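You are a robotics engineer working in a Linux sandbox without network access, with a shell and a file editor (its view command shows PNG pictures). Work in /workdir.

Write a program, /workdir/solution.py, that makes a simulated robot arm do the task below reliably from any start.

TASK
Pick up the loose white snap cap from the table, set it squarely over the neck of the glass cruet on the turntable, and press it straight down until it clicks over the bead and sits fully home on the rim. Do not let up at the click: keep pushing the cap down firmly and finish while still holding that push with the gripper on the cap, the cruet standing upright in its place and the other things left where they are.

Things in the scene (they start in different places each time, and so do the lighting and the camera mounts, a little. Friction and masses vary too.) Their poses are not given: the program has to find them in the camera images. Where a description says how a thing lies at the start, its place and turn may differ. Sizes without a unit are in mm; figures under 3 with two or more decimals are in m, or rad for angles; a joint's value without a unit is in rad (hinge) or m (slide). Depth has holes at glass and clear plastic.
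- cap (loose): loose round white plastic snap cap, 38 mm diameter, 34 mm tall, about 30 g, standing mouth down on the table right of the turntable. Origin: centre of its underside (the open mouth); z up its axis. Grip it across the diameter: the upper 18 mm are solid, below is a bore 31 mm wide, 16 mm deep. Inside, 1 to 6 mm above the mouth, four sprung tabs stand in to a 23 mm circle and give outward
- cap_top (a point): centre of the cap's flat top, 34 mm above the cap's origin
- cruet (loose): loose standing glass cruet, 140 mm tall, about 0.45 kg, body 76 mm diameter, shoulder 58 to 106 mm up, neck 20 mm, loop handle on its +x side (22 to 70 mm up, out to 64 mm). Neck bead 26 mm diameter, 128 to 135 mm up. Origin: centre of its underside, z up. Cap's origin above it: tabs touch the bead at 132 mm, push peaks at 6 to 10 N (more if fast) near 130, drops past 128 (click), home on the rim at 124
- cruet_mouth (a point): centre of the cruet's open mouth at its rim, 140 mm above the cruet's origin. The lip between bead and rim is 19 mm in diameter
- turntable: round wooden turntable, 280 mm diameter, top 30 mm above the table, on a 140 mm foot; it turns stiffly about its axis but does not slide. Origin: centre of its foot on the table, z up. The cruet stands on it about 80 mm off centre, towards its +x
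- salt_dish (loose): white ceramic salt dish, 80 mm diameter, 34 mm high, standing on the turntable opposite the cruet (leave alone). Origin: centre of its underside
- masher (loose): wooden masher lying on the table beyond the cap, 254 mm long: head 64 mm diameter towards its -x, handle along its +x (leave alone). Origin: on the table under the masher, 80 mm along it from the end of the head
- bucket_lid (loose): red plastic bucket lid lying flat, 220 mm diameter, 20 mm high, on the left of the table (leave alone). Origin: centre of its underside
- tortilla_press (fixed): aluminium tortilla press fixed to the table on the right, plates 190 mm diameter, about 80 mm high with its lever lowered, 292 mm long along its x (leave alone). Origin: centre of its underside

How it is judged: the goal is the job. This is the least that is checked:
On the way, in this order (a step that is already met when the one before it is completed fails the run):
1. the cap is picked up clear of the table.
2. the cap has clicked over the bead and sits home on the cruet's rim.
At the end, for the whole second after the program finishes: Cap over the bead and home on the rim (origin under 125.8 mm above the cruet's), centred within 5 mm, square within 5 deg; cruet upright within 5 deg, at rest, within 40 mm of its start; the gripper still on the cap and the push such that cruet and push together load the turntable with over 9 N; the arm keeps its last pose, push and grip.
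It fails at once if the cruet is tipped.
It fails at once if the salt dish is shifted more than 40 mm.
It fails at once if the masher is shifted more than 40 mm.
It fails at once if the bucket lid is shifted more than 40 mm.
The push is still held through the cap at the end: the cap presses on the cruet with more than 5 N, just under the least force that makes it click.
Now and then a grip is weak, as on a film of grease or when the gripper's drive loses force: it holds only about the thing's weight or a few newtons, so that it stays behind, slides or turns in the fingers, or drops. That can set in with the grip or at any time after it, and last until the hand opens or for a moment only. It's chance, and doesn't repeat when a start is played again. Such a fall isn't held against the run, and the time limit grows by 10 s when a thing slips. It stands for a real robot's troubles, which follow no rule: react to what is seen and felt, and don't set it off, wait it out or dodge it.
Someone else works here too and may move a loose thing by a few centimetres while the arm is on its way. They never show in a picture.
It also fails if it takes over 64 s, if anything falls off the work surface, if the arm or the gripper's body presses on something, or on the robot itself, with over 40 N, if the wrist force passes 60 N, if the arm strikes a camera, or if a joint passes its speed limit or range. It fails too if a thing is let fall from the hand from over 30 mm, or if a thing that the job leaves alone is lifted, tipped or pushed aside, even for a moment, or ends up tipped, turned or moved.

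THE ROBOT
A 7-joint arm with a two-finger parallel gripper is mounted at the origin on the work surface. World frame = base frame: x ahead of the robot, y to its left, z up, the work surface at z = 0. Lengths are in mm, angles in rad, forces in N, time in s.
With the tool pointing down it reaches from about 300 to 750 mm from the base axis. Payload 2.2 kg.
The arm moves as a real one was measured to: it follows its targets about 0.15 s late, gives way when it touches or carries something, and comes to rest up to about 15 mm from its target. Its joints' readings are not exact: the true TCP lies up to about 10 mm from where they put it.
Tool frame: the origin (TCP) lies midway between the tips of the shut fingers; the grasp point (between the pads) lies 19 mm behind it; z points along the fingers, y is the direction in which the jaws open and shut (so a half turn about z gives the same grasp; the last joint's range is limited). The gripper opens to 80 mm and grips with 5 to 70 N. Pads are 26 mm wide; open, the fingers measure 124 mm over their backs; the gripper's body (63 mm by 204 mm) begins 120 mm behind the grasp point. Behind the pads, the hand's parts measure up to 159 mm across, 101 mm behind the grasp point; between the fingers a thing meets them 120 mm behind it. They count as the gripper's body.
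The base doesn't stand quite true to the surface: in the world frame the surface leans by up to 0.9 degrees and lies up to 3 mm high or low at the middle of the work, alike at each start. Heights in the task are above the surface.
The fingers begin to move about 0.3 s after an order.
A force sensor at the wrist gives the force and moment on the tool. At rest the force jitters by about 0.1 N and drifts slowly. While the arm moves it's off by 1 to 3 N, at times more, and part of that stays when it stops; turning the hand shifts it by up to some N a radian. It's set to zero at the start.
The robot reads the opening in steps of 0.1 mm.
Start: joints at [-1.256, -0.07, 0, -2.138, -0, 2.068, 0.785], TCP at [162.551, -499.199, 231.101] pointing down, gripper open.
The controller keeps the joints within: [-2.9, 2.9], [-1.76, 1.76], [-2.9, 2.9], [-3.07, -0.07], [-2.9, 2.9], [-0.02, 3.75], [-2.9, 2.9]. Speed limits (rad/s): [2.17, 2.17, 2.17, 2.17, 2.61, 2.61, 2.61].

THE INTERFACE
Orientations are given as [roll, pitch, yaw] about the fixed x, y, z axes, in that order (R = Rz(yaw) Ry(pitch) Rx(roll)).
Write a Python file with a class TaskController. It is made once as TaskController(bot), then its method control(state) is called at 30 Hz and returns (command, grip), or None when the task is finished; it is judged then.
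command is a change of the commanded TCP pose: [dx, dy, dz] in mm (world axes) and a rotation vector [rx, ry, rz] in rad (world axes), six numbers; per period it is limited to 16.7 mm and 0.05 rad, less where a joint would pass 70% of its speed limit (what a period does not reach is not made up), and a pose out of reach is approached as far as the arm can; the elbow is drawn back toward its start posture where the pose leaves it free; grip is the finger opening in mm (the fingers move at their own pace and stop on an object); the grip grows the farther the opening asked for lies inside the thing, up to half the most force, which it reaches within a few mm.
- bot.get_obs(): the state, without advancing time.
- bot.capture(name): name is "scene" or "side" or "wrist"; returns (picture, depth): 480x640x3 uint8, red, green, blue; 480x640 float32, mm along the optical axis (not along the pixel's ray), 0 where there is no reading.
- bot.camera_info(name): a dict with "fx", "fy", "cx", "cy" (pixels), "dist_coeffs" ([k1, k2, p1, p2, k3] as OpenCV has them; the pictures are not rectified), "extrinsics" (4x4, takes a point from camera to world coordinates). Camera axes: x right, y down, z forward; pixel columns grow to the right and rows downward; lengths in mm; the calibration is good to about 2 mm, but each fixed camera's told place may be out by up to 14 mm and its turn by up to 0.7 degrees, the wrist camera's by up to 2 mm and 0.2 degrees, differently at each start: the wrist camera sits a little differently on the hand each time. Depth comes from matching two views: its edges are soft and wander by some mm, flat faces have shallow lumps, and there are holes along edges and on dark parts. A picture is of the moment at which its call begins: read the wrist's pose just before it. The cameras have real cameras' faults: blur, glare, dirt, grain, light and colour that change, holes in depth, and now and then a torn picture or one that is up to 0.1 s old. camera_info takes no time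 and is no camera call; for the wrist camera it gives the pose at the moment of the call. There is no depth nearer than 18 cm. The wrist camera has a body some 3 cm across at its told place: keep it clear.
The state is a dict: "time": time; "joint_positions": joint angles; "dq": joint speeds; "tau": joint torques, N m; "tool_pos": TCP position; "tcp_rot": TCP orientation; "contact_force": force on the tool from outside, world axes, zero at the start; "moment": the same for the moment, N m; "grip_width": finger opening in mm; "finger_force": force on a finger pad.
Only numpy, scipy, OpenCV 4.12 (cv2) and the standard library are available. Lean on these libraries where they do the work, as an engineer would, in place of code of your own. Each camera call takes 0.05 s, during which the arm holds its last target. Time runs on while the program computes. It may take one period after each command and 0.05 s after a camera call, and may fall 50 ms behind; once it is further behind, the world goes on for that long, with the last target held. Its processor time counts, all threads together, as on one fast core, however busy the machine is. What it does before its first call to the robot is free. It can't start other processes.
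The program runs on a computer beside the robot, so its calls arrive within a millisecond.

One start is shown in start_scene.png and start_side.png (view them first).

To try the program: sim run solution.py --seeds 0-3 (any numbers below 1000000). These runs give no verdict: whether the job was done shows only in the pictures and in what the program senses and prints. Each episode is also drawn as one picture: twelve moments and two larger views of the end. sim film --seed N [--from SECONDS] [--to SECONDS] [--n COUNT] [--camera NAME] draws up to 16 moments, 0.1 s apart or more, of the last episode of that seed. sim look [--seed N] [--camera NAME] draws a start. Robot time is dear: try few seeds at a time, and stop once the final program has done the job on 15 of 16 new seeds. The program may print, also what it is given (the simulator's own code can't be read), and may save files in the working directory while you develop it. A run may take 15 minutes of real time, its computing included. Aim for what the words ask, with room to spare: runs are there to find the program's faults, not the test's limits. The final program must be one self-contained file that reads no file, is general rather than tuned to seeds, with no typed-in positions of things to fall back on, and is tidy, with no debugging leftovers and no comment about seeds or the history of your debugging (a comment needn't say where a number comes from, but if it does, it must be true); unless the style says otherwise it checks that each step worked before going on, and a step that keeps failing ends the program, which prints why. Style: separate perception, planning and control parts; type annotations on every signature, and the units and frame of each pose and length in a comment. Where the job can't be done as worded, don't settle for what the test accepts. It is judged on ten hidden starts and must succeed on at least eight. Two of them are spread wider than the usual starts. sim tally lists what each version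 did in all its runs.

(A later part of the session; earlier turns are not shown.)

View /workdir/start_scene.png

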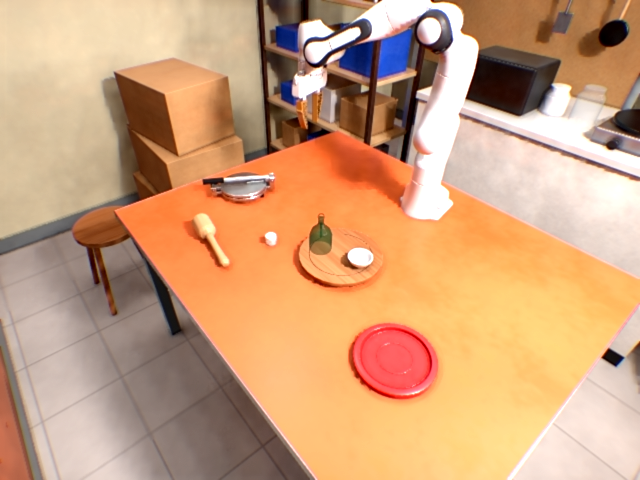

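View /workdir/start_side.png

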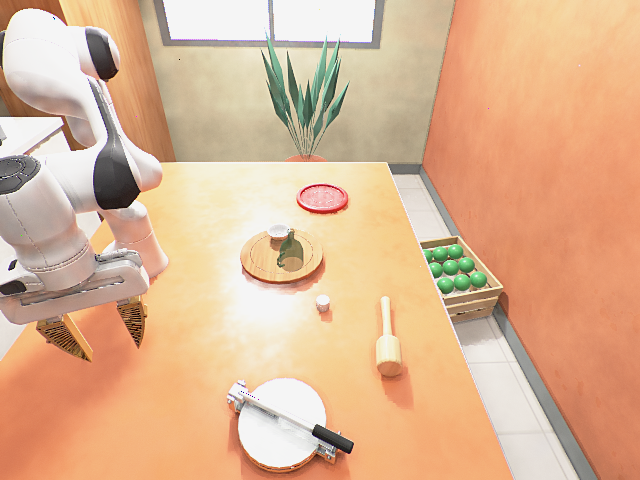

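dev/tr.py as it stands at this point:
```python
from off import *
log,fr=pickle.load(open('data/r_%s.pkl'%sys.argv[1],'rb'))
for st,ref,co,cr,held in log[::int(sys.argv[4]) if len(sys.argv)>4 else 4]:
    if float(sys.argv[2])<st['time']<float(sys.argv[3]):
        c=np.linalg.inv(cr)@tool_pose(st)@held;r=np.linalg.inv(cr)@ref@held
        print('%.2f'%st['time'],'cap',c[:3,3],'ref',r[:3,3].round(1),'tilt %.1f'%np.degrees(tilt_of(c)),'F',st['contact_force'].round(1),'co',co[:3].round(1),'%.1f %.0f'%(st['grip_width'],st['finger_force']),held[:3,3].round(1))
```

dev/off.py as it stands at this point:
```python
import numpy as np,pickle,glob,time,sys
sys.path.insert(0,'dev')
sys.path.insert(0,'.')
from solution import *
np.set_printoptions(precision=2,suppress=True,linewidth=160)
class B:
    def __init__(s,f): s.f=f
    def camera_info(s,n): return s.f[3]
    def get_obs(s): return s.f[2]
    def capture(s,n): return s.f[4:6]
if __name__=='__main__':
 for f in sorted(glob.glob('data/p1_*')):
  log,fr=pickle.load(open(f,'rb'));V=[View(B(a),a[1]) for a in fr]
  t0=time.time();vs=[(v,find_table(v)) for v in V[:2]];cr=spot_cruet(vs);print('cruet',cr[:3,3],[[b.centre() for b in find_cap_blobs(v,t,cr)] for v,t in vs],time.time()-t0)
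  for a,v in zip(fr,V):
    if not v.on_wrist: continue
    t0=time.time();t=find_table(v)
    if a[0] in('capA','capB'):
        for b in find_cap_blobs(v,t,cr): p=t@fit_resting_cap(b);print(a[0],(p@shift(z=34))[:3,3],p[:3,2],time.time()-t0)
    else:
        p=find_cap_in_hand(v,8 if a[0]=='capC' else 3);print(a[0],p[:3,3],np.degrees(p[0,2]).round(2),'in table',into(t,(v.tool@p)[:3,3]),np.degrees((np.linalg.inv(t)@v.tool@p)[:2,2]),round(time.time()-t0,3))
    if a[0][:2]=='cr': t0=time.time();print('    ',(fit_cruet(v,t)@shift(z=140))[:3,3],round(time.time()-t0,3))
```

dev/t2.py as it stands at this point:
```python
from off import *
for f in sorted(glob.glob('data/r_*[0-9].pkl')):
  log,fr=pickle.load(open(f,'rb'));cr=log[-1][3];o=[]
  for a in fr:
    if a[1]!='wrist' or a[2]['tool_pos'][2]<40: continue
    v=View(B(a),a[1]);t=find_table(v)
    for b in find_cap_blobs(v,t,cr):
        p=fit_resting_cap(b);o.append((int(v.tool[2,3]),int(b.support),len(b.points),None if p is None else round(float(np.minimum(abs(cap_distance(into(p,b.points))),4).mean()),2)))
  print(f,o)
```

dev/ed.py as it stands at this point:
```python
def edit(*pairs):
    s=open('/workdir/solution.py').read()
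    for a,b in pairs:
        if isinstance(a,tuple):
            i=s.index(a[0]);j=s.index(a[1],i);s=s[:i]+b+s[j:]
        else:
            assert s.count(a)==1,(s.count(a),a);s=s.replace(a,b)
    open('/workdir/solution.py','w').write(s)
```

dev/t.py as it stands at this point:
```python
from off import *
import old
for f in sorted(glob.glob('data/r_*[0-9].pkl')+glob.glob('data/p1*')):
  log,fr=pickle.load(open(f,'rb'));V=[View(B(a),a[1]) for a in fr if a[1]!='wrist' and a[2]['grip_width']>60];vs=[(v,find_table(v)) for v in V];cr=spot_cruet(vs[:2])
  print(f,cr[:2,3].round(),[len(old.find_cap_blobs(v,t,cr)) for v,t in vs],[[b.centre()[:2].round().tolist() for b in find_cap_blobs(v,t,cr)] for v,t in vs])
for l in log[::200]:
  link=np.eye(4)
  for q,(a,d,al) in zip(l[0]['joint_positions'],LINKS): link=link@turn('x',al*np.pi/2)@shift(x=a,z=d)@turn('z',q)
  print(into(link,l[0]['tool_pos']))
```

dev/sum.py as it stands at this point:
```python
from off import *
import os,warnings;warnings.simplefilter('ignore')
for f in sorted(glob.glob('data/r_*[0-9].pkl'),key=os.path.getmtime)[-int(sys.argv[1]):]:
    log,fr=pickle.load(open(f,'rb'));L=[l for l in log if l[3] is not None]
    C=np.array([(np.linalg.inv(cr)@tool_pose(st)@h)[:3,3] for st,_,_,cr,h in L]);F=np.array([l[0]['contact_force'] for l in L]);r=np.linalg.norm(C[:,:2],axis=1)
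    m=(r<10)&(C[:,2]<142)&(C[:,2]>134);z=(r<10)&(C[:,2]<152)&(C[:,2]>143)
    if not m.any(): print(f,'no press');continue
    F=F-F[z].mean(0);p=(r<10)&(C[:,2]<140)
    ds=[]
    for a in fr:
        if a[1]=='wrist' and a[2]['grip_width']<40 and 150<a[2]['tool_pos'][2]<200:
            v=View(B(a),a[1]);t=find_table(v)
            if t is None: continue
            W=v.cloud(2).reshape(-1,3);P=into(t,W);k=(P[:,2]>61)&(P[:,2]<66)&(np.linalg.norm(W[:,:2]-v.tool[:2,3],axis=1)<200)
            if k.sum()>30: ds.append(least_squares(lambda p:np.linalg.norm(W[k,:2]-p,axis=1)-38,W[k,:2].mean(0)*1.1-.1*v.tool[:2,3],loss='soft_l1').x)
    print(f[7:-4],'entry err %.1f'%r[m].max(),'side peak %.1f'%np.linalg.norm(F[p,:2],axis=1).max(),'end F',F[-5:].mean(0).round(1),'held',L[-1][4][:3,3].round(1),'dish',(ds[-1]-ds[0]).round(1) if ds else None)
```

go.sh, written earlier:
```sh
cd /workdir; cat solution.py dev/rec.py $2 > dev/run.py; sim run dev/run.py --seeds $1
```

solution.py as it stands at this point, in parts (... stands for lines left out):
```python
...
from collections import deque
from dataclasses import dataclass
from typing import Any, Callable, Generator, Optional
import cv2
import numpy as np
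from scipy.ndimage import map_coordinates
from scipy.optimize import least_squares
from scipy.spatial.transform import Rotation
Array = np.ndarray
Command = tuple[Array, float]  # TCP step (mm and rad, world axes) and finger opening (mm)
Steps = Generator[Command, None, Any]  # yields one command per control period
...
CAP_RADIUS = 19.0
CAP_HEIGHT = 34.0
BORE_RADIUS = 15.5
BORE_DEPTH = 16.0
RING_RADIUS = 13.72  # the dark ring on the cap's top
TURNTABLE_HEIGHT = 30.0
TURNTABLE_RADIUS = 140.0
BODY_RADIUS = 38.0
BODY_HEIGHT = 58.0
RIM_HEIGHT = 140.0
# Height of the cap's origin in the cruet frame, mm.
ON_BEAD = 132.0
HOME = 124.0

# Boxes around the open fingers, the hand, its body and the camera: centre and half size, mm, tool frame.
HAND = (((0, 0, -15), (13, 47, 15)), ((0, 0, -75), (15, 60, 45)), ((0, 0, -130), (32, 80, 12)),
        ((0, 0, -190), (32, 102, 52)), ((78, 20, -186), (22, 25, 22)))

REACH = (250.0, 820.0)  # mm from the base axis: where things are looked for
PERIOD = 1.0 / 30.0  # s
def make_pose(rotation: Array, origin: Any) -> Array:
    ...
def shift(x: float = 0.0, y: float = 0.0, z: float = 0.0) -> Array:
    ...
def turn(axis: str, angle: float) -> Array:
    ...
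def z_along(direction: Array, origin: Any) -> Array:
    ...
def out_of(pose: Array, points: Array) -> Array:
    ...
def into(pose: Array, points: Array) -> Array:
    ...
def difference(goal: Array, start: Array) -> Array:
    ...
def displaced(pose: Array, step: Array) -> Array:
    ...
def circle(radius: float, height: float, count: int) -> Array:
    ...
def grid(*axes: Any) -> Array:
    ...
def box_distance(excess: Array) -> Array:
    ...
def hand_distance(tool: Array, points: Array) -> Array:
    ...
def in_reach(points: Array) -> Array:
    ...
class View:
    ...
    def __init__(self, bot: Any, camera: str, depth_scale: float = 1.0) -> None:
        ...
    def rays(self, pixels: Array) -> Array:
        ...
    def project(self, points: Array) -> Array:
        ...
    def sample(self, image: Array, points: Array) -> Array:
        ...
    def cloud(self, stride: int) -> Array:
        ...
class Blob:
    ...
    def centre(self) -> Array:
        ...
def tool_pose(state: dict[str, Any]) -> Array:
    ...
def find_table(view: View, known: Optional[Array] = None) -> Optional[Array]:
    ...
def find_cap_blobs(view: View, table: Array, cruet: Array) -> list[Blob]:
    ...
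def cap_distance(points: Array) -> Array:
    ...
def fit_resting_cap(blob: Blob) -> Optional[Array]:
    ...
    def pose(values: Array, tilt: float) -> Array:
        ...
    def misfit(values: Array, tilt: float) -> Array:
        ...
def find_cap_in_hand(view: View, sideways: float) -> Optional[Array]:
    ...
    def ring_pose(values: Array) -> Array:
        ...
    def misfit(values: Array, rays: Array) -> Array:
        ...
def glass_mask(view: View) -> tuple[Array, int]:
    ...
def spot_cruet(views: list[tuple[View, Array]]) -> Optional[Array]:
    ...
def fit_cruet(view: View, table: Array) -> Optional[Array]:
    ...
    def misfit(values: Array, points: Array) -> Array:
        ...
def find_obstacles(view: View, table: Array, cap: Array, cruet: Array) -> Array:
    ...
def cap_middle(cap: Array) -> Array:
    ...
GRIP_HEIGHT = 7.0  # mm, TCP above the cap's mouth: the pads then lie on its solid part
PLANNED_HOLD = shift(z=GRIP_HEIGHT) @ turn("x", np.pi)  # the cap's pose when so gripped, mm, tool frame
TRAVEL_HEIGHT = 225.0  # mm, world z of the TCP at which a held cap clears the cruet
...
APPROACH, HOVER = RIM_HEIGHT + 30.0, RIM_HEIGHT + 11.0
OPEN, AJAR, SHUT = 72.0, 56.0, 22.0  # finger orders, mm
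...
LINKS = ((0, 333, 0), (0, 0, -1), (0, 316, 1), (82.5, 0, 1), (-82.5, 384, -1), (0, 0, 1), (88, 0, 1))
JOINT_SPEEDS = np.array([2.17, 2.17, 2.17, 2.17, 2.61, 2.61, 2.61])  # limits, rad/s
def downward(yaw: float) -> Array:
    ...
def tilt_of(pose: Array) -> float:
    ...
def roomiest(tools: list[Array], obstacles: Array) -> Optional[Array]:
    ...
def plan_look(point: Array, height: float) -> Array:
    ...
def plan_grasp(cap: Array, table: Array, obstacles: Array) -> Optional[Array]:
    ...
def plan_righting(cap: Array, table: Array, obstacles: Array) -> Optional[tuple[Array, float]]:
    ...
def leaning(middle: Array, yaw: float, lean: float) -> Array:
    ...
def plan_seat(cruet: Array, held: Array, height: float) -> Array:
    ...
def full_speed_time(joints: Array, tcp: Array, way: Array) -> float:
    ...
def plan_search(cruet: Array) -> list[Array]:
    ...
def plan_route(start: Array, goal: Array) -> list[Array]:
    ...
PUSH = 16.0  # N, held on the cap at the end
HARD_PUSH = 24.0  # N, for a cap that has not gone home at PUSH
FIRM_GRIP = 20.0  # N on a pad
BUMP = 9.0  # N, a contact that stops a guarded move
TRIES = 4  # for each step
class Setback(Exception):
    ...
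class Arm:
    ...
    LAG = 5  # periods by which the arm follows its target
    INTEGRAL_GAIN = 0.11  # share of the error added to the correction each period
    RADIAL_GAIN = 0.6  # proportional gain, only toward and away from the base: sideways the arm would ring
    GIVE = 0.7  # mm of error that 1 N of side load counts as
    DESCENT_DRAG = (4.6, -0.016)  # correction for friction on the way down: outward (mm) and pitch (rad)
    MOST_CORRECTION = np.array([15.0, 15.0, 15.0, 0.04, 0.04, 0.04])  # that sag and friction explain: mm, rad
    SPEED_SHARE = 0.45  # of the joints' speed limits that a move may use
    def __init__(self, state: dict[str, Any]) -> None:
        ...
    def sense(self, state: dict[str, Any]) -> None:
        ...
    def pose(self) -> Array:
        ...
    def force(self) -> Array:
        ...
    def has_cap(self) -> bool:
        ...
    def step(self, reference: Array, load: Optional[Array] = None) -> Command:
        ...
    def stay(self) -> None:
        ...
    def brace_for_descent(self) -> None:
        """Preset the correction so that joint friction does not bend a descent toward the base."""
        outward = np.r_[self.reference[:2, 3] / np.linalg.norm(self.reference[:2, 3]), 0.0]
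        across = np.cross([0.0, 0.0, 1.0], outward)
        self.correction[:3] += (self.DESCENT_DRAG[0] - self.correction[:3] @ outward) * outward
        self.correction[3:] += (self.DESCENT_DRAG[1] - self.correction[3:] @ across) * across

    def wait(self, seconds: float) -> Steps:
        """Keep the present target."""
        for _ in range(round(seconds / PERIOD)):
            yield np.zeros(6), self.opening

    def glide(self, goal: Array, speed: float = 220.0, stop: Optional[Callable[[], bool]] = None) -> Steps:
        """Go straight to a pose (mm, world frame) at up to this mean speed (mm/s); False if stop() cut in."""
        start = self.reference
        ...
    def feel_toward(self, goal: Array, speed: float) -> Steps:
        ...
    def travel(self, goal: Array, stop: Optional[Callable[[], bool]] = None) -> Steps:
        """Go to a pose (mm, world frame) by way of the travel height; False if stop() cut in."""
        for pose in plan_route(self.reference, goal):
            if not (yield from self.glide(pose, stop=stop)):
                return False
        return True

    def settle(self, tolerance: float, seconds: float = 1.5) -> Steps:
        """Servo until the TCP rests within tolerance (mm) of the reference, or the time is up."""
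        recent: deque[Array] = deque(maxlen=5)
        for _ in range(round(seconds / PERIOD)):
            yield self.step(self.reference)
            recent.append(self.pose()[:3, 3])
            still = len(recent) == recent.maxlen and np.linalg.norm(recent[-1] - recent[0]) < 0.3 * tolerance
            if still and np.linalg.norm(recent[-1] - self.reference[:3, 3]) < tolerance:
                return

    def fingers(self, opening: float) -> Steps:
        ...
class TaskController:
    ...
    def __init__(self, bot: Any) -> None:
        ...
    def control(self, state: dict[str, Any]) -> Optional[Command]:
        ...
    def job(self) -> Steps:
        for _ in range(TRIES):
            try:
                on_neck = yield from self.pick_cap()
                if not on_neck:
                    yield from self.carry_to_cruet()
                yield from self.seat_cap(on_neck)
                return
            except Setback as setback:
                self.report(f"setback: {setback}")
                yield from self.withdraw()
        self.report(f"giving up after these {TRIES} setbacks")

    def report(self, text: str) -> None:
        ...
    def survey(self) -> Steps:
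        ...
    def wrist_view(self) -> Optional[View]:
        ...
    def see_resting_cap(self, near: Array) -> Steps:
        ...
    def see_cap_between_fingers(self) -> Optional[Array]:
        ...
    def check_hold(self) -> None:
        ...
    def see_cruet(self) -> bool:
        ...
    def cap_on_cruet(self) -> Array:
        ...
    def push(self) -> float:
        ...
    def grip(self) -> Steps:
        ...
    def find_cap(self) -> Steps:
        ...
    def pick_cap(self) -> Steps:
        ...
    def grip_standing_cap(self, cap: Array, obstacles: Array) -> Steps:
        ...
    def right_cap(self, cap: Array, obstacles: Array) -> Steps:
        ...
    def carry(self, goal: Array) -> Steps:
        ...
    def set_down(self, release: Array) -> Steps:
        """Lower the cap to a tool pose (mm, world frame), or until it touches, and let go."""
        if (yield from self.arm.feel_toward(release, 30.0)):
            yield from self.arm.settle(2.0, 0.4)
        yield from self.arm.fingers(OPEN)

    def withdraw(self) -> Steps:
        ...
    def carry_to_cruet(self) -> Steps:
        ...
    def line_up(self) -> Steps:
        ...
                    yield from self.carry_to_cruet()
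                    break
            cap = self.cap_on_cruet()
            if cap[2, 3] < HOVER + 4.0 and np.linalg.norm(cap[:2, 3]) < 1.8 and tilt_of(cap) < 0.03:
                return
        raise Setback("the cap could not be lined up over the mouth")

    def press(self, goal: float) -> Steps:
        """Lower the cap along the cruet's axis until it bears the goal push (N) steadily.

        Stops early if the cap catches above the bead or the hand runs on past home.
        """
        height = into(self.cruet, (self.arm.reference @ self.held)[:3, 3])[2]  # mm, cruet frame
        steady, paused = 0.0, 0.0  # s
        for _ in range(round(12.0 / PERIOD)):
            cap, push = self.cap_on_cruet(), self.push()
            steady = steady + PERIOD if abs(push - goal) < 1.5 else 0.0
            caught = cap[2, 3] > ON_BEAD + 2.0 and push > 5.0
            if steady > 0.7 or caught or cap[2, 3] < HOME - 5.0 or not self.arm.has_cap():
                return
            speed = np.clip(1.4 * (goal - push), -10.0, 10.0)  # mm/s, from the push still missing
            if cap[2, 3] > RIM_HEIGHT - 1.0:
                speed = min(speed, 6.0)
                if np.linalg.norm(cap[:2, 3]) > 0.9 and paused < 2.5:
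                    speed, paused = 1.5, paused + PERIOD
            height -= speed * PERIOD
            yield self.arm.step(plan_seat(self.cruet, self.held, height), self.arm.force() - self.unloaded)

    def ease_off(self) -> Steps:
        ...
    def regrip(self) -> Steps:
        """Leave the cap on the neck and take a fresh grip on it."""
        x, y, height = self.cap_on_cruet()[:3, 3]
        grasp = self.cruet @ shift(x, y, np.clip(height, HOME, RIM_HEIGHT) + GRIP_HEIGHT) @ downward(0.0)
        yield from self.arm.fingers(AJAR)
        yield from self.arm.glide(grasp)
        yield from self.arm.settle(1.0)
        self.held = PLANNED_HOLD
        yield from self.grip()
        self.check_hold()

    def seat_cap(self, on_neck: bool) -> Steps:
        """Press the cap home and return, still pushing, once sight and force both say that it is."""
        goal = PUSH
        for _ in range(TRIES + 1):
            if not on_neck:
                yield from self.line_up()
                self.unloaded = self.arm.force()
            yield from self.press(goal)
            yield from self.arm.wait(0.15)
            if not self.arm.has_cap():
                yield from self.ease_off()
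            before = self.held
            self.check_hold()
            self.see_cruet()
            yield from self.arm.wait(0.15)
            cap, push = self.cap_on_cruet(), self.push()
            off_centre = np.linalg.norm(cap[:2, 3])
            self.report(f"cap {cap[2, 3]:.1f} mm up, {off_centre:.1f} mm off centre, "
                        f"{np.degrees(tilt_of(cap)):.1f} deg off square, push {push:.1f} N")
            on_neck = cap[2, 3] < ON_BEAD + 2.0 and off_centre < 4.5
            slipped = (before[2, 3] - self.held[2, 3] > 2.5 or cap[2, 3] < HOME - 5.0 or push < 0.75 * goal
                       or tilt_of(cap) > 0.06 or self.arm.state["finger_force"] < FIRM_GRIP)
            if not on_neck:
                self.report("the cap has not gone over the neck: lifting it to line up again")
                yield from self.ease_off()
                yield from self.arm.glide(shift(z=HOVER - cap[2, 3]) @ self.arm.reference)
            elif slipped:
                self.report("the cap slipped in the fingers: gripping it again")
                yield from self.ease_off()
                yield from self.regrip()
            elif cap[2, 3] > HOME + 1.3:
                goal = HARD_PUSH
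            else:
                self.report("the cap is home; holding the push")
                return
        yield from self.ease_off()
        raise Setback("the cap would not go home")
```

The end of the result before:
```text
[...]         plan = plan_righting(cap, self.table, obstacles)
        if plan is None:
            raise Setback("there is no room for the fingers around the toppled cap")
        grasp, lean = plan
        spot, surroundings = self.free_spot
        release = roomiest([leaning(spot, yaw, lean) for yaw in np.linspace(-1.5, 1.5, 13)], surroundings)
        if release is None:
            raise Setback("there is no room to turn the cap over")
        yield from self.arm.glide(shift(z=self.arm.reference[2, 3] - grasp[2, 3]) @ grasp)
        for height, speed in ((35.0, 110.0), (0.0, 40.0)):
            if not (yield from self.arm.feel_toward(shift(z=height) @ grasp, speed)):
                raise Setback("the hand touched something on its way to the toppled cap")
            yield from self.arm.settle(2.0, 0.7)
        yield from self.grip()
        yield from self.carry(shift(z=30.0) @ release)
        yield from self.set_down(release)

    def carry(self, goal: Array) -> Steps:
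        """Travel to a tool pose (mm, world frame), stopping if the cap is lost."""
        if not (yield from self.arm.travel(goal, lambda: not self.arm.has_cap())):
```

```bash
cd /workdir; python3 dev/tr.py 117550 19 37 9; cat > dev/t2.py <<'E'
from off import *
log,fr=pickle.load(open('data/r_117550.pkl','rb'));T=[]
for a in fr:
    if a[2]['time']>15:
        v=View(B(a),a[1]);t=find_table(v);p=find_cap_in_hand(v,3);c=fit_cruet(v,t);print(a[2]['time'],v.tool[:3,3],a[2]['tcp_rot'],p[:3,3],np.degrees(p[0,2]).round(1),None if c is None else c[:3,3]);T.append(cv2.resize(v.picture[120:400,160:380,::-1],None,fx=1.5,fy=1.5))
cv2.imwrite('pics/t.png',np.hstack([T[i] for i in (2,4,5,7,8)]))
E
python3 dev/t2.py
```

View /workdir/pics/t.png

```text
19.26 cap [  0.02  -0.02 135.44] ref [ -0.   -0.  132.4] tilt 0.0 F [ 0.4 -0.4 -0.1] co [3.3 4.1 0.4] 33.3 35 [-0.1  1.5 12.2]
19.56 cap [  0.07   0.04 132.38] ref [ -0.   -0.  129.4] tilt 0.0 F [ 0.4 -0.3 -0.2] co [3.3 4.1 0.4] 33.3 35 [-0.1  1.5 12.2]
19.86 cap [  0.32   0.2  130.54] ref [ -0.   -0.  126.4] tilt 0.1 F [ 0.2 -0.4  1.3] co [3.2 3.9 0.4] 36.8 3 [-0.1  1.5 12.2]
20.16 cap [  0.65   0.17 129.91] ref [ -0.   -0.  123.4] tilt 0.2 F [ 0.1 -0.3  3.6] co [2.7 3.8 0.4] 37.0 2 [-0.1  1.5 12.2]
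20.46 cap [  0.62   0.11 128.9 ] ref [ -0.   -0.  120.4] tilt 0.2 F [ 0.7 -0.4  4.3] co [2.5 3.8 0.4] 37.0 2 [-0.1  1.5 12.2]
20.76 cap [  0.55   0.09 125.65] ref [ -0.   -0.  117.4] tilt 0.1 F [ 0.3 -0.7  4.3] co [2.7 3.7 0.4] 37.0 2 [-0.1  1.5 12.2]
21.06 cap [  0.72   0.1  122.82] ref [ -0.   -0.  114.4] tilt 0.0 F [ 0.5 -0.3  4.3] co [2.8 3.7 0.4] 37.0 2 [-0.1  1.5 12.2]
21.36 cap [  1.12   0.18 119.81] ref [ -0.   -0.  111.4] tilt 0.0 F [ 0.7 -0.2  4.1] co [3.  3.8 0.4] 37.0 2 [-0.1  1.5 12.2]
21.76 cap [  1.65  -0.48 130.24] ref [  0.1  -0.7 123.7] tilt 3.8 F [ 0.7 -0.3  4.4] co [3.  3.8 0.4] 37.0 2 [-1.1  1.6 -0.5]
22.06 cap [  1.66  -0.49 130.25] ref [  0.2  -0.7 127.4] tilt 3.8 F [ 0.8 -0.4  4.3] co [3.1 3.9 0.4] 37.0 2 [-1.1  1.6 -0.5]
22.36 cap [  1.86  -0.45 130.45] ref [  0.3  -0.7 131.4] tilt 3.8 F [ 0.9 -0.3  3.3] co [3.3 3.9 0.4] 37.0 2 [-1.1  1.6 -0.5]
22.66 cap [  2.39  -0.36 131.06] ref [  0.3  -0.7 134. ] tilt 3.7 F [ 0.4 -0.4  1.4] co [2.  3.6 0.4] 37.0 2 [-1.1  1.6 -0.5]
22.96 cap [  2.46  -0.32 131.4 ] ref [  2.4  -0.4 131.2] tilt 3.6 F [ 0.4 -0.3  0.5] co [-1.9  2.8  3.5] 37.0 2 [-1.1  1.6 -0.5]
23.26 cap [  2.44  -0.24 131.39] ref [  2.4  -0.4 131.2] tilt 3.7 F [ 0.4 -0.3  0.1] co [-1.9  2.8  3.5] 52.5 0 [-1.1  1.6 -0.5]
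23.56 cap [  2.45  -0.25 131.38] ref [  2.3  -0.6 132.5] tilt 3.7 F [ 0.4 -0.3  0. ] co [-1.9  2.8  3.4] 55.9 0 [-1.1  1.6 -0.5]
23.86 cap [  4.01  -1.25 136.05] ref [  1.3  -2.  138.8] tilt 3.2 F [ 0.1 -0.7 -0.6] co [-2.8  2.3  4.5] 55.9 0 [-1.1  1.6 -0.5]
24.16 cap [  3.56  -1.69 140.41] ref [  1.3  -2.  138.8] tilt 3.2 F [-0.1 -0.2 -0.2] co [-5.6  1.7  3.5] 55.9 0 [-1.1  1.6 -0.5]
24.46 cap [  0.83  -2.34 139.62] ref [  1.3  -2.  138.8] tilt 3.7 F [ 0.4 -0.3 -0. ] co [-6.2  1.9  2.1] 55.9 0 [-1.1  1.6 -0.5]
24.76 cap [  0.29  -2.17 139.5 ] ref [  1.3  -2.  138.8] tilt 3.8 F [ 0.5 -0.5 -0.2] co [-5.   2.3  1.2] 55.9 0 [-1.1  1.6 -0.5]
25.06 cap [  0.17  -2.13 139.18] ref [  1.3  -2.  138.8] tilt 3.8 F [ 0.4 -0.3 -0.1] co [-3.7  2.6  0.4] 55.9 0 [-1.1  1.6 -0.5]
25.36 cap [  1.12  -0.58 130.58] ref [  2.4  -0.4 131.2] tilt 0.0 F [ 0.5 -0.4 -0.2] co [-2.9  2.7  0.4] 55.9 0 [0. 0. 7.]
25.66 cap [  1.55  -0.5  130.79] ref [  2.4  -0.4 131.2] tilt 0.0 F [ 0.5 -0.5  0.2] co [-2.9  2.7  0.4] 49.8 0 [0. 0. 7.]
25.96 cap [  1.54  -0.39 130.79] ref [  2.4  -0.4 131.2] tilt 0.0 F [ 0.3 -0.4  0.1] co [-2.9  2.7  0.4] 33.3 35 [0. 0. 7.]
26.31 cap [  5.48   0.96 128.95] ref [ -0.    0.  128.1] tilt 15.0 F [-0.3 -2.5  8.8] co [-3.9  2.8  0.4] 33.3 35 [0.  2.2 7.5]
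26.61 cap [ -4.26   4.44 125.75] ref [ -0.   -0.  125.1] tilt 2.6 F [0.3 0.4 1. ] co [-5.3  0.9  0.4] 33.3 35 [0.  2.2 7.5]
26.91 cap [ -2.83   0.74 125.09] ref [ -0.    0.  122.1] tilt 0.4 F [0.8 0.4 1. ] co [-2.3 -0.2  0.4] 33.3 35 [0.  2.2 7.5]
27.21 cap [ -1.71   1.01 124.72] ref [ -0.    0.  119.1] tilt 0.2 F [-0.2  0.9  3. ] co [ 0.  -1.6  0.4] 33.3 35 [0.  2.2 7.5]
27.51 cap [ -0.89   0.32 124.43] ref [ -0.   -0.  116.1] tilt 0.3 F [-0.4  0.8  5.2] co [-0.2 -0.6  0.4] 33.3 35 [0.  2.2 7.5]
27.81 cap [ -1.11   0.88 124.15] ref [ -0.    0.  113.1] tilt 0.3 F [-0.6  0.4  7.3] co [-1.   0.3  0.4] 33.3 35 [0.  2.2 7.5]
28.11 cap [ -1.17   1.1  123.94] ref [ -0.   -0.  110.1] tilt 0.3 F [-0.6  0.   9.3] co [-1.8  0.8  0.4] 33.3 35 [0.  2.2 7.5]
28.41 cap [ -1.2    1.2  123.77] ref [ -0.    0.  107.7] tilt 0.3 F [-1.  -0.3 11.3] co [-2.8  1.   0.4] 33.3 35 [0.  2.2 7.5]
28.71 cap [ -1.24   1.19 123.63] ref [ -0.  -0. 106.] tilt 0.3 F [-1.  -0.5 12.6] co [-3.8  1.   0.4] 33.3 35 [0.  2.2 7.5]
29.01 cap [ -1.26   1.19 123.53] ref [ -0.    0.  104.8] tilt 0.3 F [-1.1 -0.4 13.5] co [-4.8  0.8  0.4] 33.3 35 [0.  2.2 7.5]
29.31 cap [ -1.3    1.18 123.47] ref [ -0.   -0.  103.8] tilt 0.3 F [-1.1 -0.5 14.1] co [-5.9  0.7  0.4] 33.3 35 [0.  2.2 7.5]
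29.61 cap [ -1.31   1.19 123.41] ref [ -0.    0.  103.1] tilt 0.3 F [-1.1 -0.5 14.6] co [-7.1  0.6  0.4] 33.3 35 [0.  2.2 7.5]
29.91 cap [ -1.31   1.17 123.39] ref [  0.    0.  102.6] tilt 0.3 F [-1.2 -0.6 14.7] co [-8.2  0.4  0.4] 33.3 35 [0.  2.2 7.5]
30.21 cap [ -1.31   1.19 123.39] ref [ -0.   -0.  102.1] tilt 0.3 F [-1.  -0.4 15. ] co [-9.4  0.2  0.4] 33.3 35 [0.  2.2 7.5]
30.71 cap [ -4.29   1.25 123.94] ref [ -3.    0.1 102.6] tilt 4.9 F [-1.2 -0.5 15.1] co [-9.6  0.2  0.4] 33.3 35 [-2.7  2.1  6.1]
31.01 cap [ -4.2    1.28 124.03] ref [ -2.8   0.1 109.3] tilt 4.9 F [-1.2 -0.4 13.8] co [-10.6   0.1   0.4] 33.3 35 [-2.7  2.1  6.1]
31.31 cap [ -3.88   1.31 124.49] ref [ -2.7   0.1 116.8] tilt 4.9 F [-1.3 -0.3  9.5] co [-11.9  -0.2   0.4] 33.3 35 [-2.7  2.1  6.1]
31.61 cap [ -4.97   0.8  125.08] ref [ -2.5   0.1 122.8] tilt 5.3 F [0.9 0.2 3.2] co [-12.4   0.2   0.4] 33.3 35 [-2.7  2.1  6.1]
31.91 cap [ -5.42   0.75 125.45] ref [ -5.4   0.7 125.4] tilt 5.6 F [0.9 0.1 1. ] co [-6.1 -0.4 -0.3] 33.3 35 [-2.7  2.1  6.1]
32.21 cap [ -5.37   0.65 125.48] ref [ -5.4   0.7 125.4] tilt 5.6 F [1.1 0.1 0.7] co [-6.1 -0.4 -0.3] 34.6 16 [-2.7  2.1  6.1]
32.51 cap [ -6.92  -0.61 124.43] ref [ -5.4   0.7 125.4] tilt 5.9 F [ 0.5 -0.5 -0. ] co [-6.1 -0.4 -0.3] 55.6 0 [-2.7  2.1  6.1]
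32.81 cap [ -7.11  -0.63 124.46] ref [ -6.3   0.  125.7] tilt 6.0 F [ 0.3 -0.2 -0.5] co [-5.6  0.1  0.1] 55.9 0 [-2.7  2.1  6.1]
33.11 cap [-13.49  -6.75 132.74] ref [ -8.1  -1.4 126.3] tilt 14.7 F [-0.1 -0.1  0.7] co [-5.6  0.1  0.1] 55.9 0 [-2.7  2.1  6.1]
33.41 cap [ -6.38  -5.97 124.47] ref [ -8.1  -1.4 126.3] tilt 21.8 F [ 0.8 -0.7 -0.9] co [-5.2  2.3 -0.6] 55.9 0 [-2.7  2.1  6.1]
33.71 cap [ -7.28  -2.48 122.83] ref [ -8.1  -1.4 126.3] tilt 22.7 F [ 0.4 -0.2 -0.3] co [-6.4  3.8  2.1] 55.9 0 [-2.7  2.1  6.1]
34.01 cap [ -6.63  -1.01 125.06] ref [ -8.1  -1.4 126.3] tilt 22.5 F [ 0.5 -0.6 -0.1] co [-7.9  4.   4.6] 55.9 0 [-2.7  2.1  6.1]
34.31 cap [ -6.29  -0.85 128.19] ref [ -8.1  -1.4 126.3] tilt 22.4 F [ 0.4 -0.4  0.1] co [-9.9  3.   3.7] 55.9 0 [-2.7  2.1  6.1]
34.61 cap [ -9.07  -1.79 126.17] ref [ -8.1  -1.4 126.3] tilt 22.7 F [ 0.4 -0.5 -0.1] co [-10.4   3.1   2.8] 55.9 0 [-2.7  2.1  6.1]
34.91 cap [ -6.61   0.72 125.48] ref [ -5.4   0.7 125.4] tilt 0.4 F [ 0.4 -0.3 -0.1] co [-10.1   3.2   2.9] 55.9 0 [0. 0. 7.]
35.21 cap [ -6.57   0.7  125.54] ref [ -5.4   0.7 125.4] tilt 0.4 F [ 0.4 -0.2 -0.1] co [-10.1   3.2   2.9] 40.3 0 [0. 0. 7.]
35.56 cap [  1.1   -0.56 123.82] ref [ -0.  -0. 123.] tilt 0.5 F [ 0.4 -0.1 -0. ] co [-9.8  3.1  2.9] 33.1 35 [7.8 1.6 8.7]
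35.86 cap [  0.85  -0.33 123.63] ref [ -0.  -0. 120.] tilt 0.4 F [ 0.7 -0.2  1.2] co [-10.    3.1   2.9] 33.1 35 [7.8 1.6 8.7]
36.16 cap [  0.64  -0.19 123.45] ref [ -0.  -0. 117.] tilt 0.4 F [ 1.2 -0.4  2.8] co [-10.8   3.5   2.9] 33.1 35 [7.8 1.6 8.7]
36.46 cap [  0.46  -0.22 123.3 ] ref [ -0.  -0. 114.] tilt 0.4 F [ 1.4 -0.6  3.9] co [-10.3   3.4   2.9] 33.1 35 [7.8 1.6 8.7]
36.76 cap [  0.34  -0.37 123.04] ref [ -0.   0. 111.] tilt 0.3 F [ 1.2 -0.4  6.5] co [-9.4  3.3  2.9] 33.1 35 [7.8 1.6 8.7]
16.3917 [626.82 162.82 200.65] [ 3.14 -0.02 -0.  ] [-0.12  1.52 12.15] -0.1 [630.12 161.58  36.48]
16.4417 [626.82 162.82 200.61] [ 3.14 -0.02 -0.  ] [-0.08  1.53 12.07] -0.1 [630.14 161.6   36.51]
21.5917 [628.8  163.48 167.07] [ 3.14 -0.02  0.  ] [-1.12  1.63 -0.53] 3.8 [628.77 162.24  36.25]
21.6417 [628.87 163.5  166.81] [ 3.14 -0.02  0.  ] [-0.85  1.65 -0.99] 3.7 [628.89 162.24  36.28]
26.025 [627.57 161.95 174.76] [ 3.14 -0.02 -0.  ] [0.01 2.23 7.48] 16.8 [629.38 161.99  36.46]
30.4417 [622.64 165.72 167.34] [ 3.14 -0.32 -0.  ] [-2.69  2.15  6.07] 21.7 None
30.4917 [622.66 165.7  167.35] [ 3.14 -0.32 -0.  ] [-2.64  2.12  6.12] 21.6 None
30.5417 [622.66 165.71 167.38] [ 3.14 -0.32  0.  ] [-2.66  2.14  6.15] 21.6 None
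30.5917 [622.67 165.69 167.37] [ 3.14 -0.32 -0.  ] [-2.59  2.12  6.19] 21.4 None
35.475 [619.54 163.34 169.37] [ 3.14 -0.01  0.  ] [7.75 1.6  8.74] -0.9 [629.18 162.04  36.63]
39.0583 [619.24 163.55 167.92] [ 3.14 -0.01 -0.  ] [7.8  1.63 8.41] -1.2 [628.78 161.89  36.  ]
39.1083 [619.22 163.55 167.89] [ 3.14 -0.01 -0.  ] [7.73 1.63 8.44] -1.1 [628.62 161.91  36.01]
```

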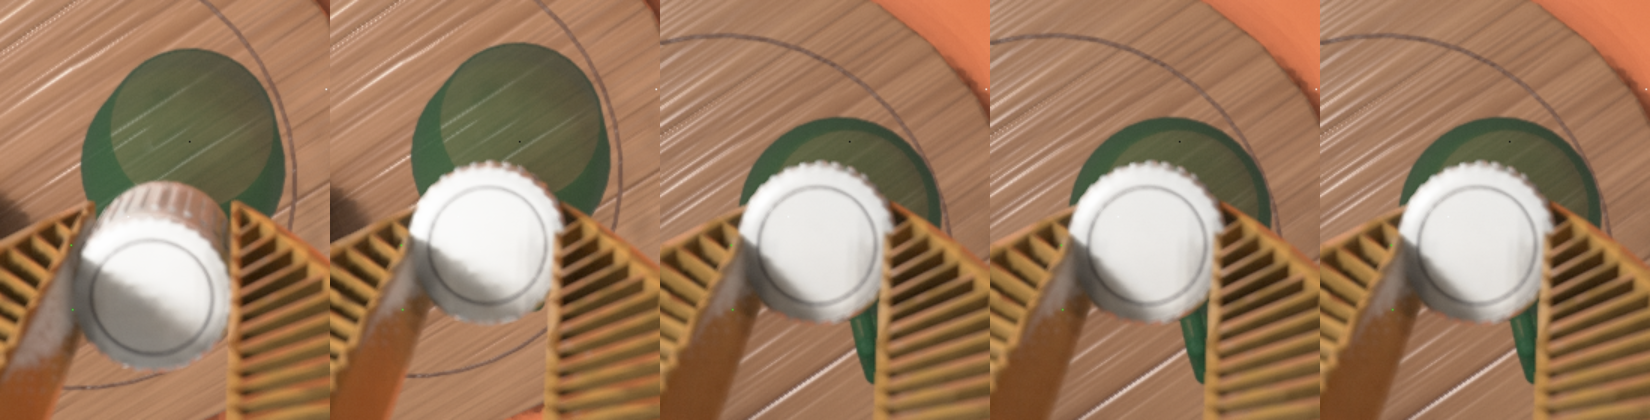

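```bash
cd /workdir; cat > dev/t.py <<'E'
from ed import edit
edit(
('''        x, y, height = self.cap_on_cruet()[:3, 3]
        grasp = self.cruet @ shift(x, y, np.clip(height, HOME, RIM_HEIGHT) + GRIP_HEIGHT) @ downward(0.0)
''','''        x, y, height = self.cap_on_cruet()[:3, 3].clip([-1.0, -1.0, HOME], [1.0, 1.0, RIM_HEIGHT])
        grasp = self.cruet @ shift(x, y, height + GRIP_HEIGHT) @ downward(0.0)
'''),
("        yield from self.arm.settle(1.0)\n        self.held","        yield from self.arm.settle(2.0, 0.4)\n        self.held"),
("seconds: float = 1.5) -> Steps","seconds: float) -> Steps"),
("    def press(",'''    def square_up(self) -> Steps:
        """Slowly bring a cap that was gripped on the neck upright over the cruet's axis."""
        start = self.arm.reference
        height = self.cap_on_cruet()[2, 3]  # mm, cruet frame
        if height > CLICK:
            height = max(height, ON_BEAD + 2.0)
        way = difference(plan_seat(self.cruet, self.held, height), start)
        seconds = max(np.linalg.norm(way[:3]) / 8.0, np.linalg.norm(way[3:]) / 0.15, 0.1)  # 8 mm/s, 0.15 rad/s
        for phase in np.linspace(0.0, 1.0, round(seconds / PERIOD)):
            yield self.arm.step(displaced(start, way * phase))

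    def press('''),
('''            if not on_neck:
                yield from self.line_up()
''','''            if on_neck:
                yield from self.square_up()
            else:
                yield from self.line_up()
'''),
("HOME = 124.0","CLICK = 128.0\nHOME = 124.0"),
("tilt_of(cap) > 0.06","tilt_of(cap) > 0.05"),
('''    def wait(self, seconds: float) -> Steps:
        """Keep the present target."""
''','''    def wait(self, seconds: float) -> Steps:
        """Keep the present target."""
'''),
("            yield np.zeros(6), self.opening","            self.past.append(self.reference)\n            yield np.zeros(6), self.opening"),
)
E
python3 dev/t.py; bash dev/go.sh 13-14 dev/weak.py; python3 dev/sum.py 2
```

```text
seed 13: ran (31.79 s, 0.34 s of it while the program computed)
  peaks (forces smoothed over 0.04 s; joint_speed as a share of its limit): {'wrist_N': 15.72, 'joint_speed': 0.36}; upsets: ['cap was moved 32 mm at 1.7 s']
  printed:
    INJECT weak 19.7083
     22.1 s  cap 130.3 mm up, 1.8 mm off centre, 0.4 deg off square, push 4.5 N
     22.1 s  the cap slipped in the fingers: gripping it again
     30.5 s  cap 123.1 mm up, 1.6 mm off centre, 0.1 deg off square, push 15.5 N
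     30.5 s  the cap is home; holding the push
    rec 117550
seed 14: ran (31.12 s, 0.38 s of it while the program computed)
  peaks (forces smoothed over 0.04 s; joint_speed as a share of its limit): {'wrist_N': 15.46, 'joint_speed': 0.34}
  printed:
    INJECT weak 19.4083
     21.8 s  cap 130.4 mm up, 2.3 mm off centre, 1.5 deg off square, push 4.7 N
     21.8 s  the cap slipped in the fingers: gripping it again
     29.8 s  cap 123.3 mm up, 3.0 mm off centre, 0.1 deg off square, push 15.3 N
     29.8 s  the cap is home; holding the push
    rec 117163
seed 13 drawn, picture: /workdir/pics/film_24_13.png
seed 14 drawn, picture: /workdir/pics/film_24_14.png
2 run
117550 entry err 5.3 side peak 1.4 end F [-1.2 -0.3 15.7] held [-1.2  1.8  7.1] dish [-1.4  0.8]
117163 entry err 5.4 side peak 2.7 end F [-2.1 -0.5 15.3] held [1.  1.2 8.6] dish [-1.5  0.7]
```

```bash
cd /workdir; sim run solution.py --seeds 1000-1007
```

```text
seed 1000: ran (22.95 s, 0.42 s of it while the program computed)
  peaks (forces smoothed over 0.04 s; joint_speed as a share of its limit): {'wrist_N': 15.59, 'joint_speed': 0.41}; upsets: ['cap was moved 30 mm at 1.4 s']
  printed:
     21.6 s  cap 122.1 mm up, 0.8 mm off centre, 0.2 deg off square, push 15.6 N
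     21.6 s  the cap is home; holding the push
seed 1001: ran (24.04 s, 0.38 s of it while the program computed)
  peaks (forces smoothed over 0.04 s; joint_speed as a share of its limit): {'wrist_N': 15.55, 'joint_speed': 0.33}; upsets: ['cap was moved 31 mm at 2.9 s']
  printed:
     22.7 s  cap 123.3 mm up, 2.4 mm off centre, 0.6 deg off square, push 15.5 N
     22.7 s  the cap is home; holding the push
seed 1002: ran (22.49 s, 0.39 s of it while the program computed)
  peaks (forces smoothed over 0.04 s; joint_speed as a share of its limit): {'wrist_N': 15.2, 'joint_speed': 0.39}
  printed:
     21.2 s  cap 123.1 mm up, 2.2 mm off centre, 0.1 deg off square, push 15.2 N
     21.2 s  the cap is home; holding the push
seed 1003: ran (24.08 s, 0.38 s of it while the program computed)
  peaks (forces smoothed over 0.04 s; joint_speed as a share of its limit): {'wrist_N': 15.13, 'joint_speed': 0.38}; upsets: ['cap was moved 34 mm at 1.7 s']
  printed:
     22.8 s  cap 122.8 mm up, 2.8 mm off centre, 0.3 deg off square, push 15.2 N
     22.8 s  the cap is home; holding the push
seed 1004: ran (23.31 s, 0.34 s of it while the program computed)
  peaks (forces smoothed over 0.04 s; joint_speed as a share of its limit): {'wrist_N': 15.37, 'joint_speed': 0.36}; upsets: ['cap was moved 32 mm at 1.9 s']
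  printed:
     22.0 s  cap 123.5 mm up, 1.8 mm off centre, 0.6 deg off square, push 15.3 N
     22.0 s  the cap is home; holding the push
seed 1005: ran (29.12 s, 0.45 s of it while the program computed)
  peaks (forces smoothed over 0.04 s; joint_speed as a share of its limit): {'wrist_N': 15.09, 'joint_speed': 0.34}
  printed:
     27.8 s  cap 123.0 mm up, 0.7 mm off centre, 0.6 deg off square, push 15.2 N
     27.8 s  the cap is home; holding the push
seed 1006: ran (24.74 s, 0.34 s of it while the program computed)
  peaks (forces smoothed over 0.04 s; joint_speed as a share of its limit): {'wrist_N': 15.19, 'joint_speed': 0.33}; upsets: ['cap was moved 27 mm at 2.7 s']
  printed:
     23.4 s  cap 122.6 mm up, 1.1 mm off centre, 0.2 deg off square, push 15.5 N
     23.4 s  the cap is home; holding the push
seed 1007: ran (25.54 s, 0.34 s of it while the program computed)
  peaks (forces smoothed over 0.04 s; joint_speed as a share of its limit): {'wrist_N': 15.75, 'joint_speed': 0.36}; upsets: ['cap was moved 19 mm at 2.0 s']
  printed:
     24.2 s  cap 122.3 mm up, 0.5 mm off centre, 0.4 deg off square, push 15.8 N
     24.2 s  the cap is home; holding the push
seed 1000 drawn, picture: /workdir/pics/film_32_1000.png
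seed 1001 drawn, picture: /workdir/pics/film_32_1001.png
seed 1002 drawn, picture: /workdir/pics/film_32_1002.png
seed 1003 drawn, picture: /workdir/pics/film_32_1003.png
seed 1004 drawn, picture: /workdir/pics/film_32_1004.png
seed 1005 drawn, picture: /workdir/pics/film_32_1005.png
seed 1006 drawn, picture: /workdir/pics/film_32_1006.png
seed 1007 drawn, picture: /workdir/pics/film_32_1007.png
8 run
```

```bash
cd /workdir; sim run solution.py --seeds 1008-1015 | grep -v drawn; python3 - <<'E'
import cv2,glob,numpy as np
T=[]
for s in range(1000,1016):
    im=cv2.imread(glob.glob('/workdir/pics/film_*_%d.png'%s)[0])[675:];im=cv2.resize(im,(500,188),interpolation=cv2.INTER_AREA);cv2.putText(im,str(s),(5,30),0,.6,(255,255,255),2);T.append(im)
cv2.imwrite('/workdir/pics/t.png',np.vstack([np.hstack(T[i:i+4]) for i in range(0,16,4)]))
E
```

View /workdir/pics/t.png

```text
seed 1008: ran (25.04 s, 0.38 s of it while the program computed)
  peaks (forces smoothed over 0.04 s; joint_speed as a share of its limit): {'wrist_N': 15.33, 'joint_speed': 0.29}; upsets: ['cap was moved 19 mm at 1.8 s']
  printed:
     23.7 s  cap 123.1 mm up, 2.1 mm off centre, 0.2 deg off square, push 15.4 N
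     23.7 s  the cap is home; holding the push
seed 1009: ran (25.23 s, 0.35 s of it while the program computed)
  peaks (forces smoothed over 0.04 s; joint_speed as a share of its limit): {'wrist_N': 15.13, 'joint_speed': 0.37}; upsets: ['cap was moved 32 mm at 1.7 s']
  printed:
     23.9 s  cap 123.0 mm up, 2.1 mm off centre, 0.3 deg off square, push 15.4 N
     23.9 s  the cap is home; holding the push
seed 1010: ran (23.7 s, 0.37 s of it while the program computed)
  peaks (forces smoothed over 0.04 s; joint_speed as a share of its limit): {'wrist_N': 15.38, 'joint_speed': 0.42}
  printed:
     22.4 s  cap 122.9 mm up, 1.5 mm off centre, 0.2 deg off square, push 15.4 N
     22.4 s  the cap is home; holding the push
seed 1011: ran (24.0 s, 0.47 s of it while the program computed)
  peaks (forces smoothed over 0.04 s; joint_speed as a share of its limit): {'wrist_N': 15.48, 'joint_speed': 0.4}; upsets: ['cap was moved 32 mm at 2.8 s']
  printed:
     22.7 s  cap 122.9 mm up, 1.3 mm off centre, 0.2 deg off square, push 15.5 N
     22.7 s  the cap is home; holding the push
seed 1012: ran (23.91 s, 0.34 s of it while the program computed)
  peaks (forces smoothed over 0.04 s; joint_speed as a share of its limit): {'wrist_N': 15.34, 'joint_speed': 0.37}
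  printed:
     22.6 s  cap 122.7 mm up, 1.7 mm off centre, 0.4 deg off square, push 15.4 N
     22.6 s  the cap is home; holding the push
seed 1013: ran (28.51 s, 0.34 s of it while the program computed)
  peaks (forces smoothed over 0.04 s; joint_speed as a share of its limit): {'wrist_N': 15.54, 'joint_speed': 0.36}; upsets: ['cap was moved 30 mm at 2.8 s']
  printed:
     27.2 s  cap 123.2 mm up, 1.7 mm off centre, 0.6 deg off square, push 15.7 N
     27.2 s  the cap is home; holding the push
seed 1014: ran (25.17 s, 0.34 s of it while the program computed)
  peaks (forces smoothed over 0.04 s; joint_speed as a share of its limit): {'wrist_N': 15.45, 'joint_speed': 0.42}
  printed:
     23.9 s  cap 122.4 mm up, 0.3 mm off centre, 0.2 deg off square, push 15.5 N
     23.9 s  the cap is home; holding the push
seed 1015: ran (24.6 s, 0.37 s of it while the program computed)
  peaks (forces smoothed over 0.04 s; joint_speed as a share of its limit): {'wrist_N': 16.22, 'joint_speed': 0.33}; upsets: ['cap was moved 29 mm at 2.3 s']
  printed:
     23.3 s  cap 122.9 mm up, 1.6 mm off centre, 0.4 deg off square, push 16.1 N
     23.3 s  the cap is home; holding the push
8 run
```

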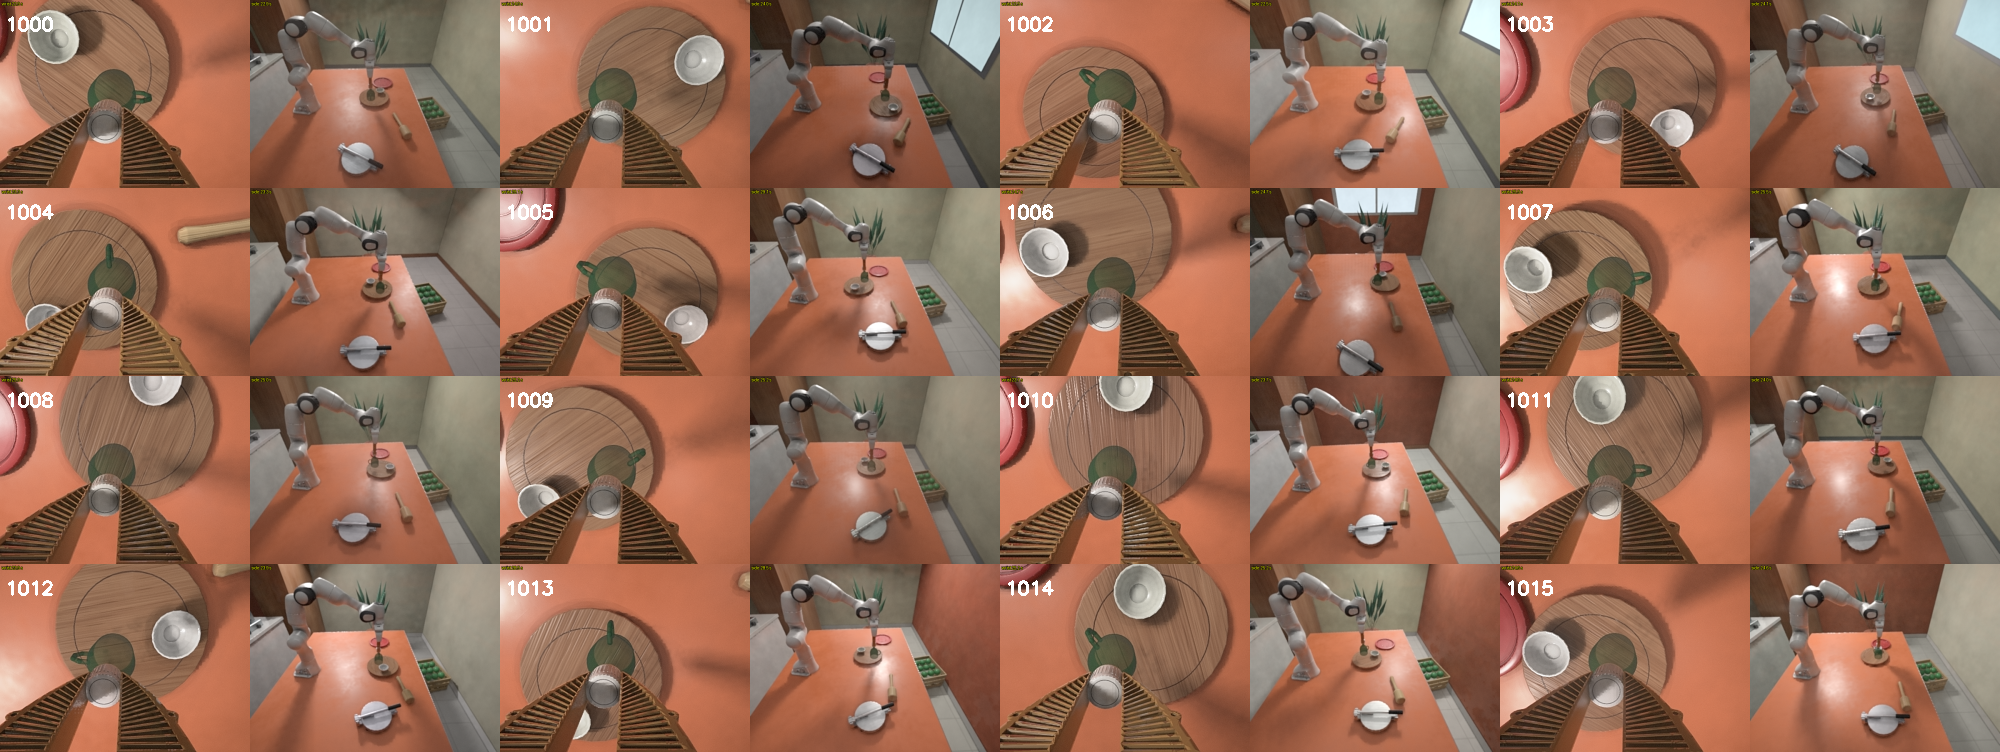

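```bash
cd /workdir; sim tally; grep -niE "seed|debug|pickle|open\(|INJECT" solution.py; python3 - <<'E'
import ast,re
s=open('/workdir/solution.py').read();t=ast.parse(s)
F=[n for n in ast.walk(t) if isinstance(n,ast.FunctionDef)]
print('unannotated',[n.name for n in F if n.returns is None or any(a.annotation is None and a.arg!='self' for a in n.args.args)])
print('unused',[w for w in {n.name for n in F}|{n.id for n in ast.walk(t) if isinstance(n,ast.Name) and n.id.isupper()} if len(re.findall(r'\b%s\b'%w,s))<2])
E
rm -rf data __pycache__
```

```text
version 1, dev/probe0.py: 2 runs, on seeds 0-1; peak wrist force 0 N, highest fall 0 mm, largest shift of a thing to be left alone 0 mm
version 2, dev/probe1.py: 2 runs, on seeds 0-1; peak wrist force 2 N, highest fall 0 mm, largest shift of a thing to be left alone 0 mm
version 3, dev/run.py: 2 runs, on seeds 0-1; peak wrist force 16 N, highest fall 0 mm, largest shift of a thing to be left alone 1 mm
version 4, dev/run.py: 4 runs, on seeds 2-5; peak wrist force 33 N, highest fall 0 mm, largest shift of a thing to be left alone 11 mm
version 5, dev/run.py: 4 runs, on seeds 4-7; peak wrist force 16 N, highest fall 0 mm, largest shift of a thing to be left alone 1 mm
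version 6, dev/run.py: 4 runs, on seeds 7-10; peak wrist force 19 N, highest fall 142 mm, largest shift of a thing to be left alone 1 mm
version 7, dev/run.py: 1 runs, on seeds 8; peak wrist force 15 N, highest fall 131 mm, largest shift of a thing to be left alone 1 mm
version 8, dev/run.py: 2 runs, on seeds 11-12; peak wrist force 16 N, highest fall 0 mm, largest shift of a thing to be left alone 2 mm
version 9, dev/run.py: 1 runs, on seeds 13; peak wrist force 15 N, highest fall 0 mm, largest shift of a thing to be left alone 1 mm
version 10, dev/run.py: 2 runs, on seeds 13-14; peak wrist force 16 N, highest fall 0 mm, largest shift of a thing to be left alone 5 mm
version 11, solution.py as it stands: 16 runs, on seeds 1000-1015; peak wrist force 16 N, highest fall 0 mm, largest shift of a thing to be left alone 1 mm
unannotated []
unused []
```

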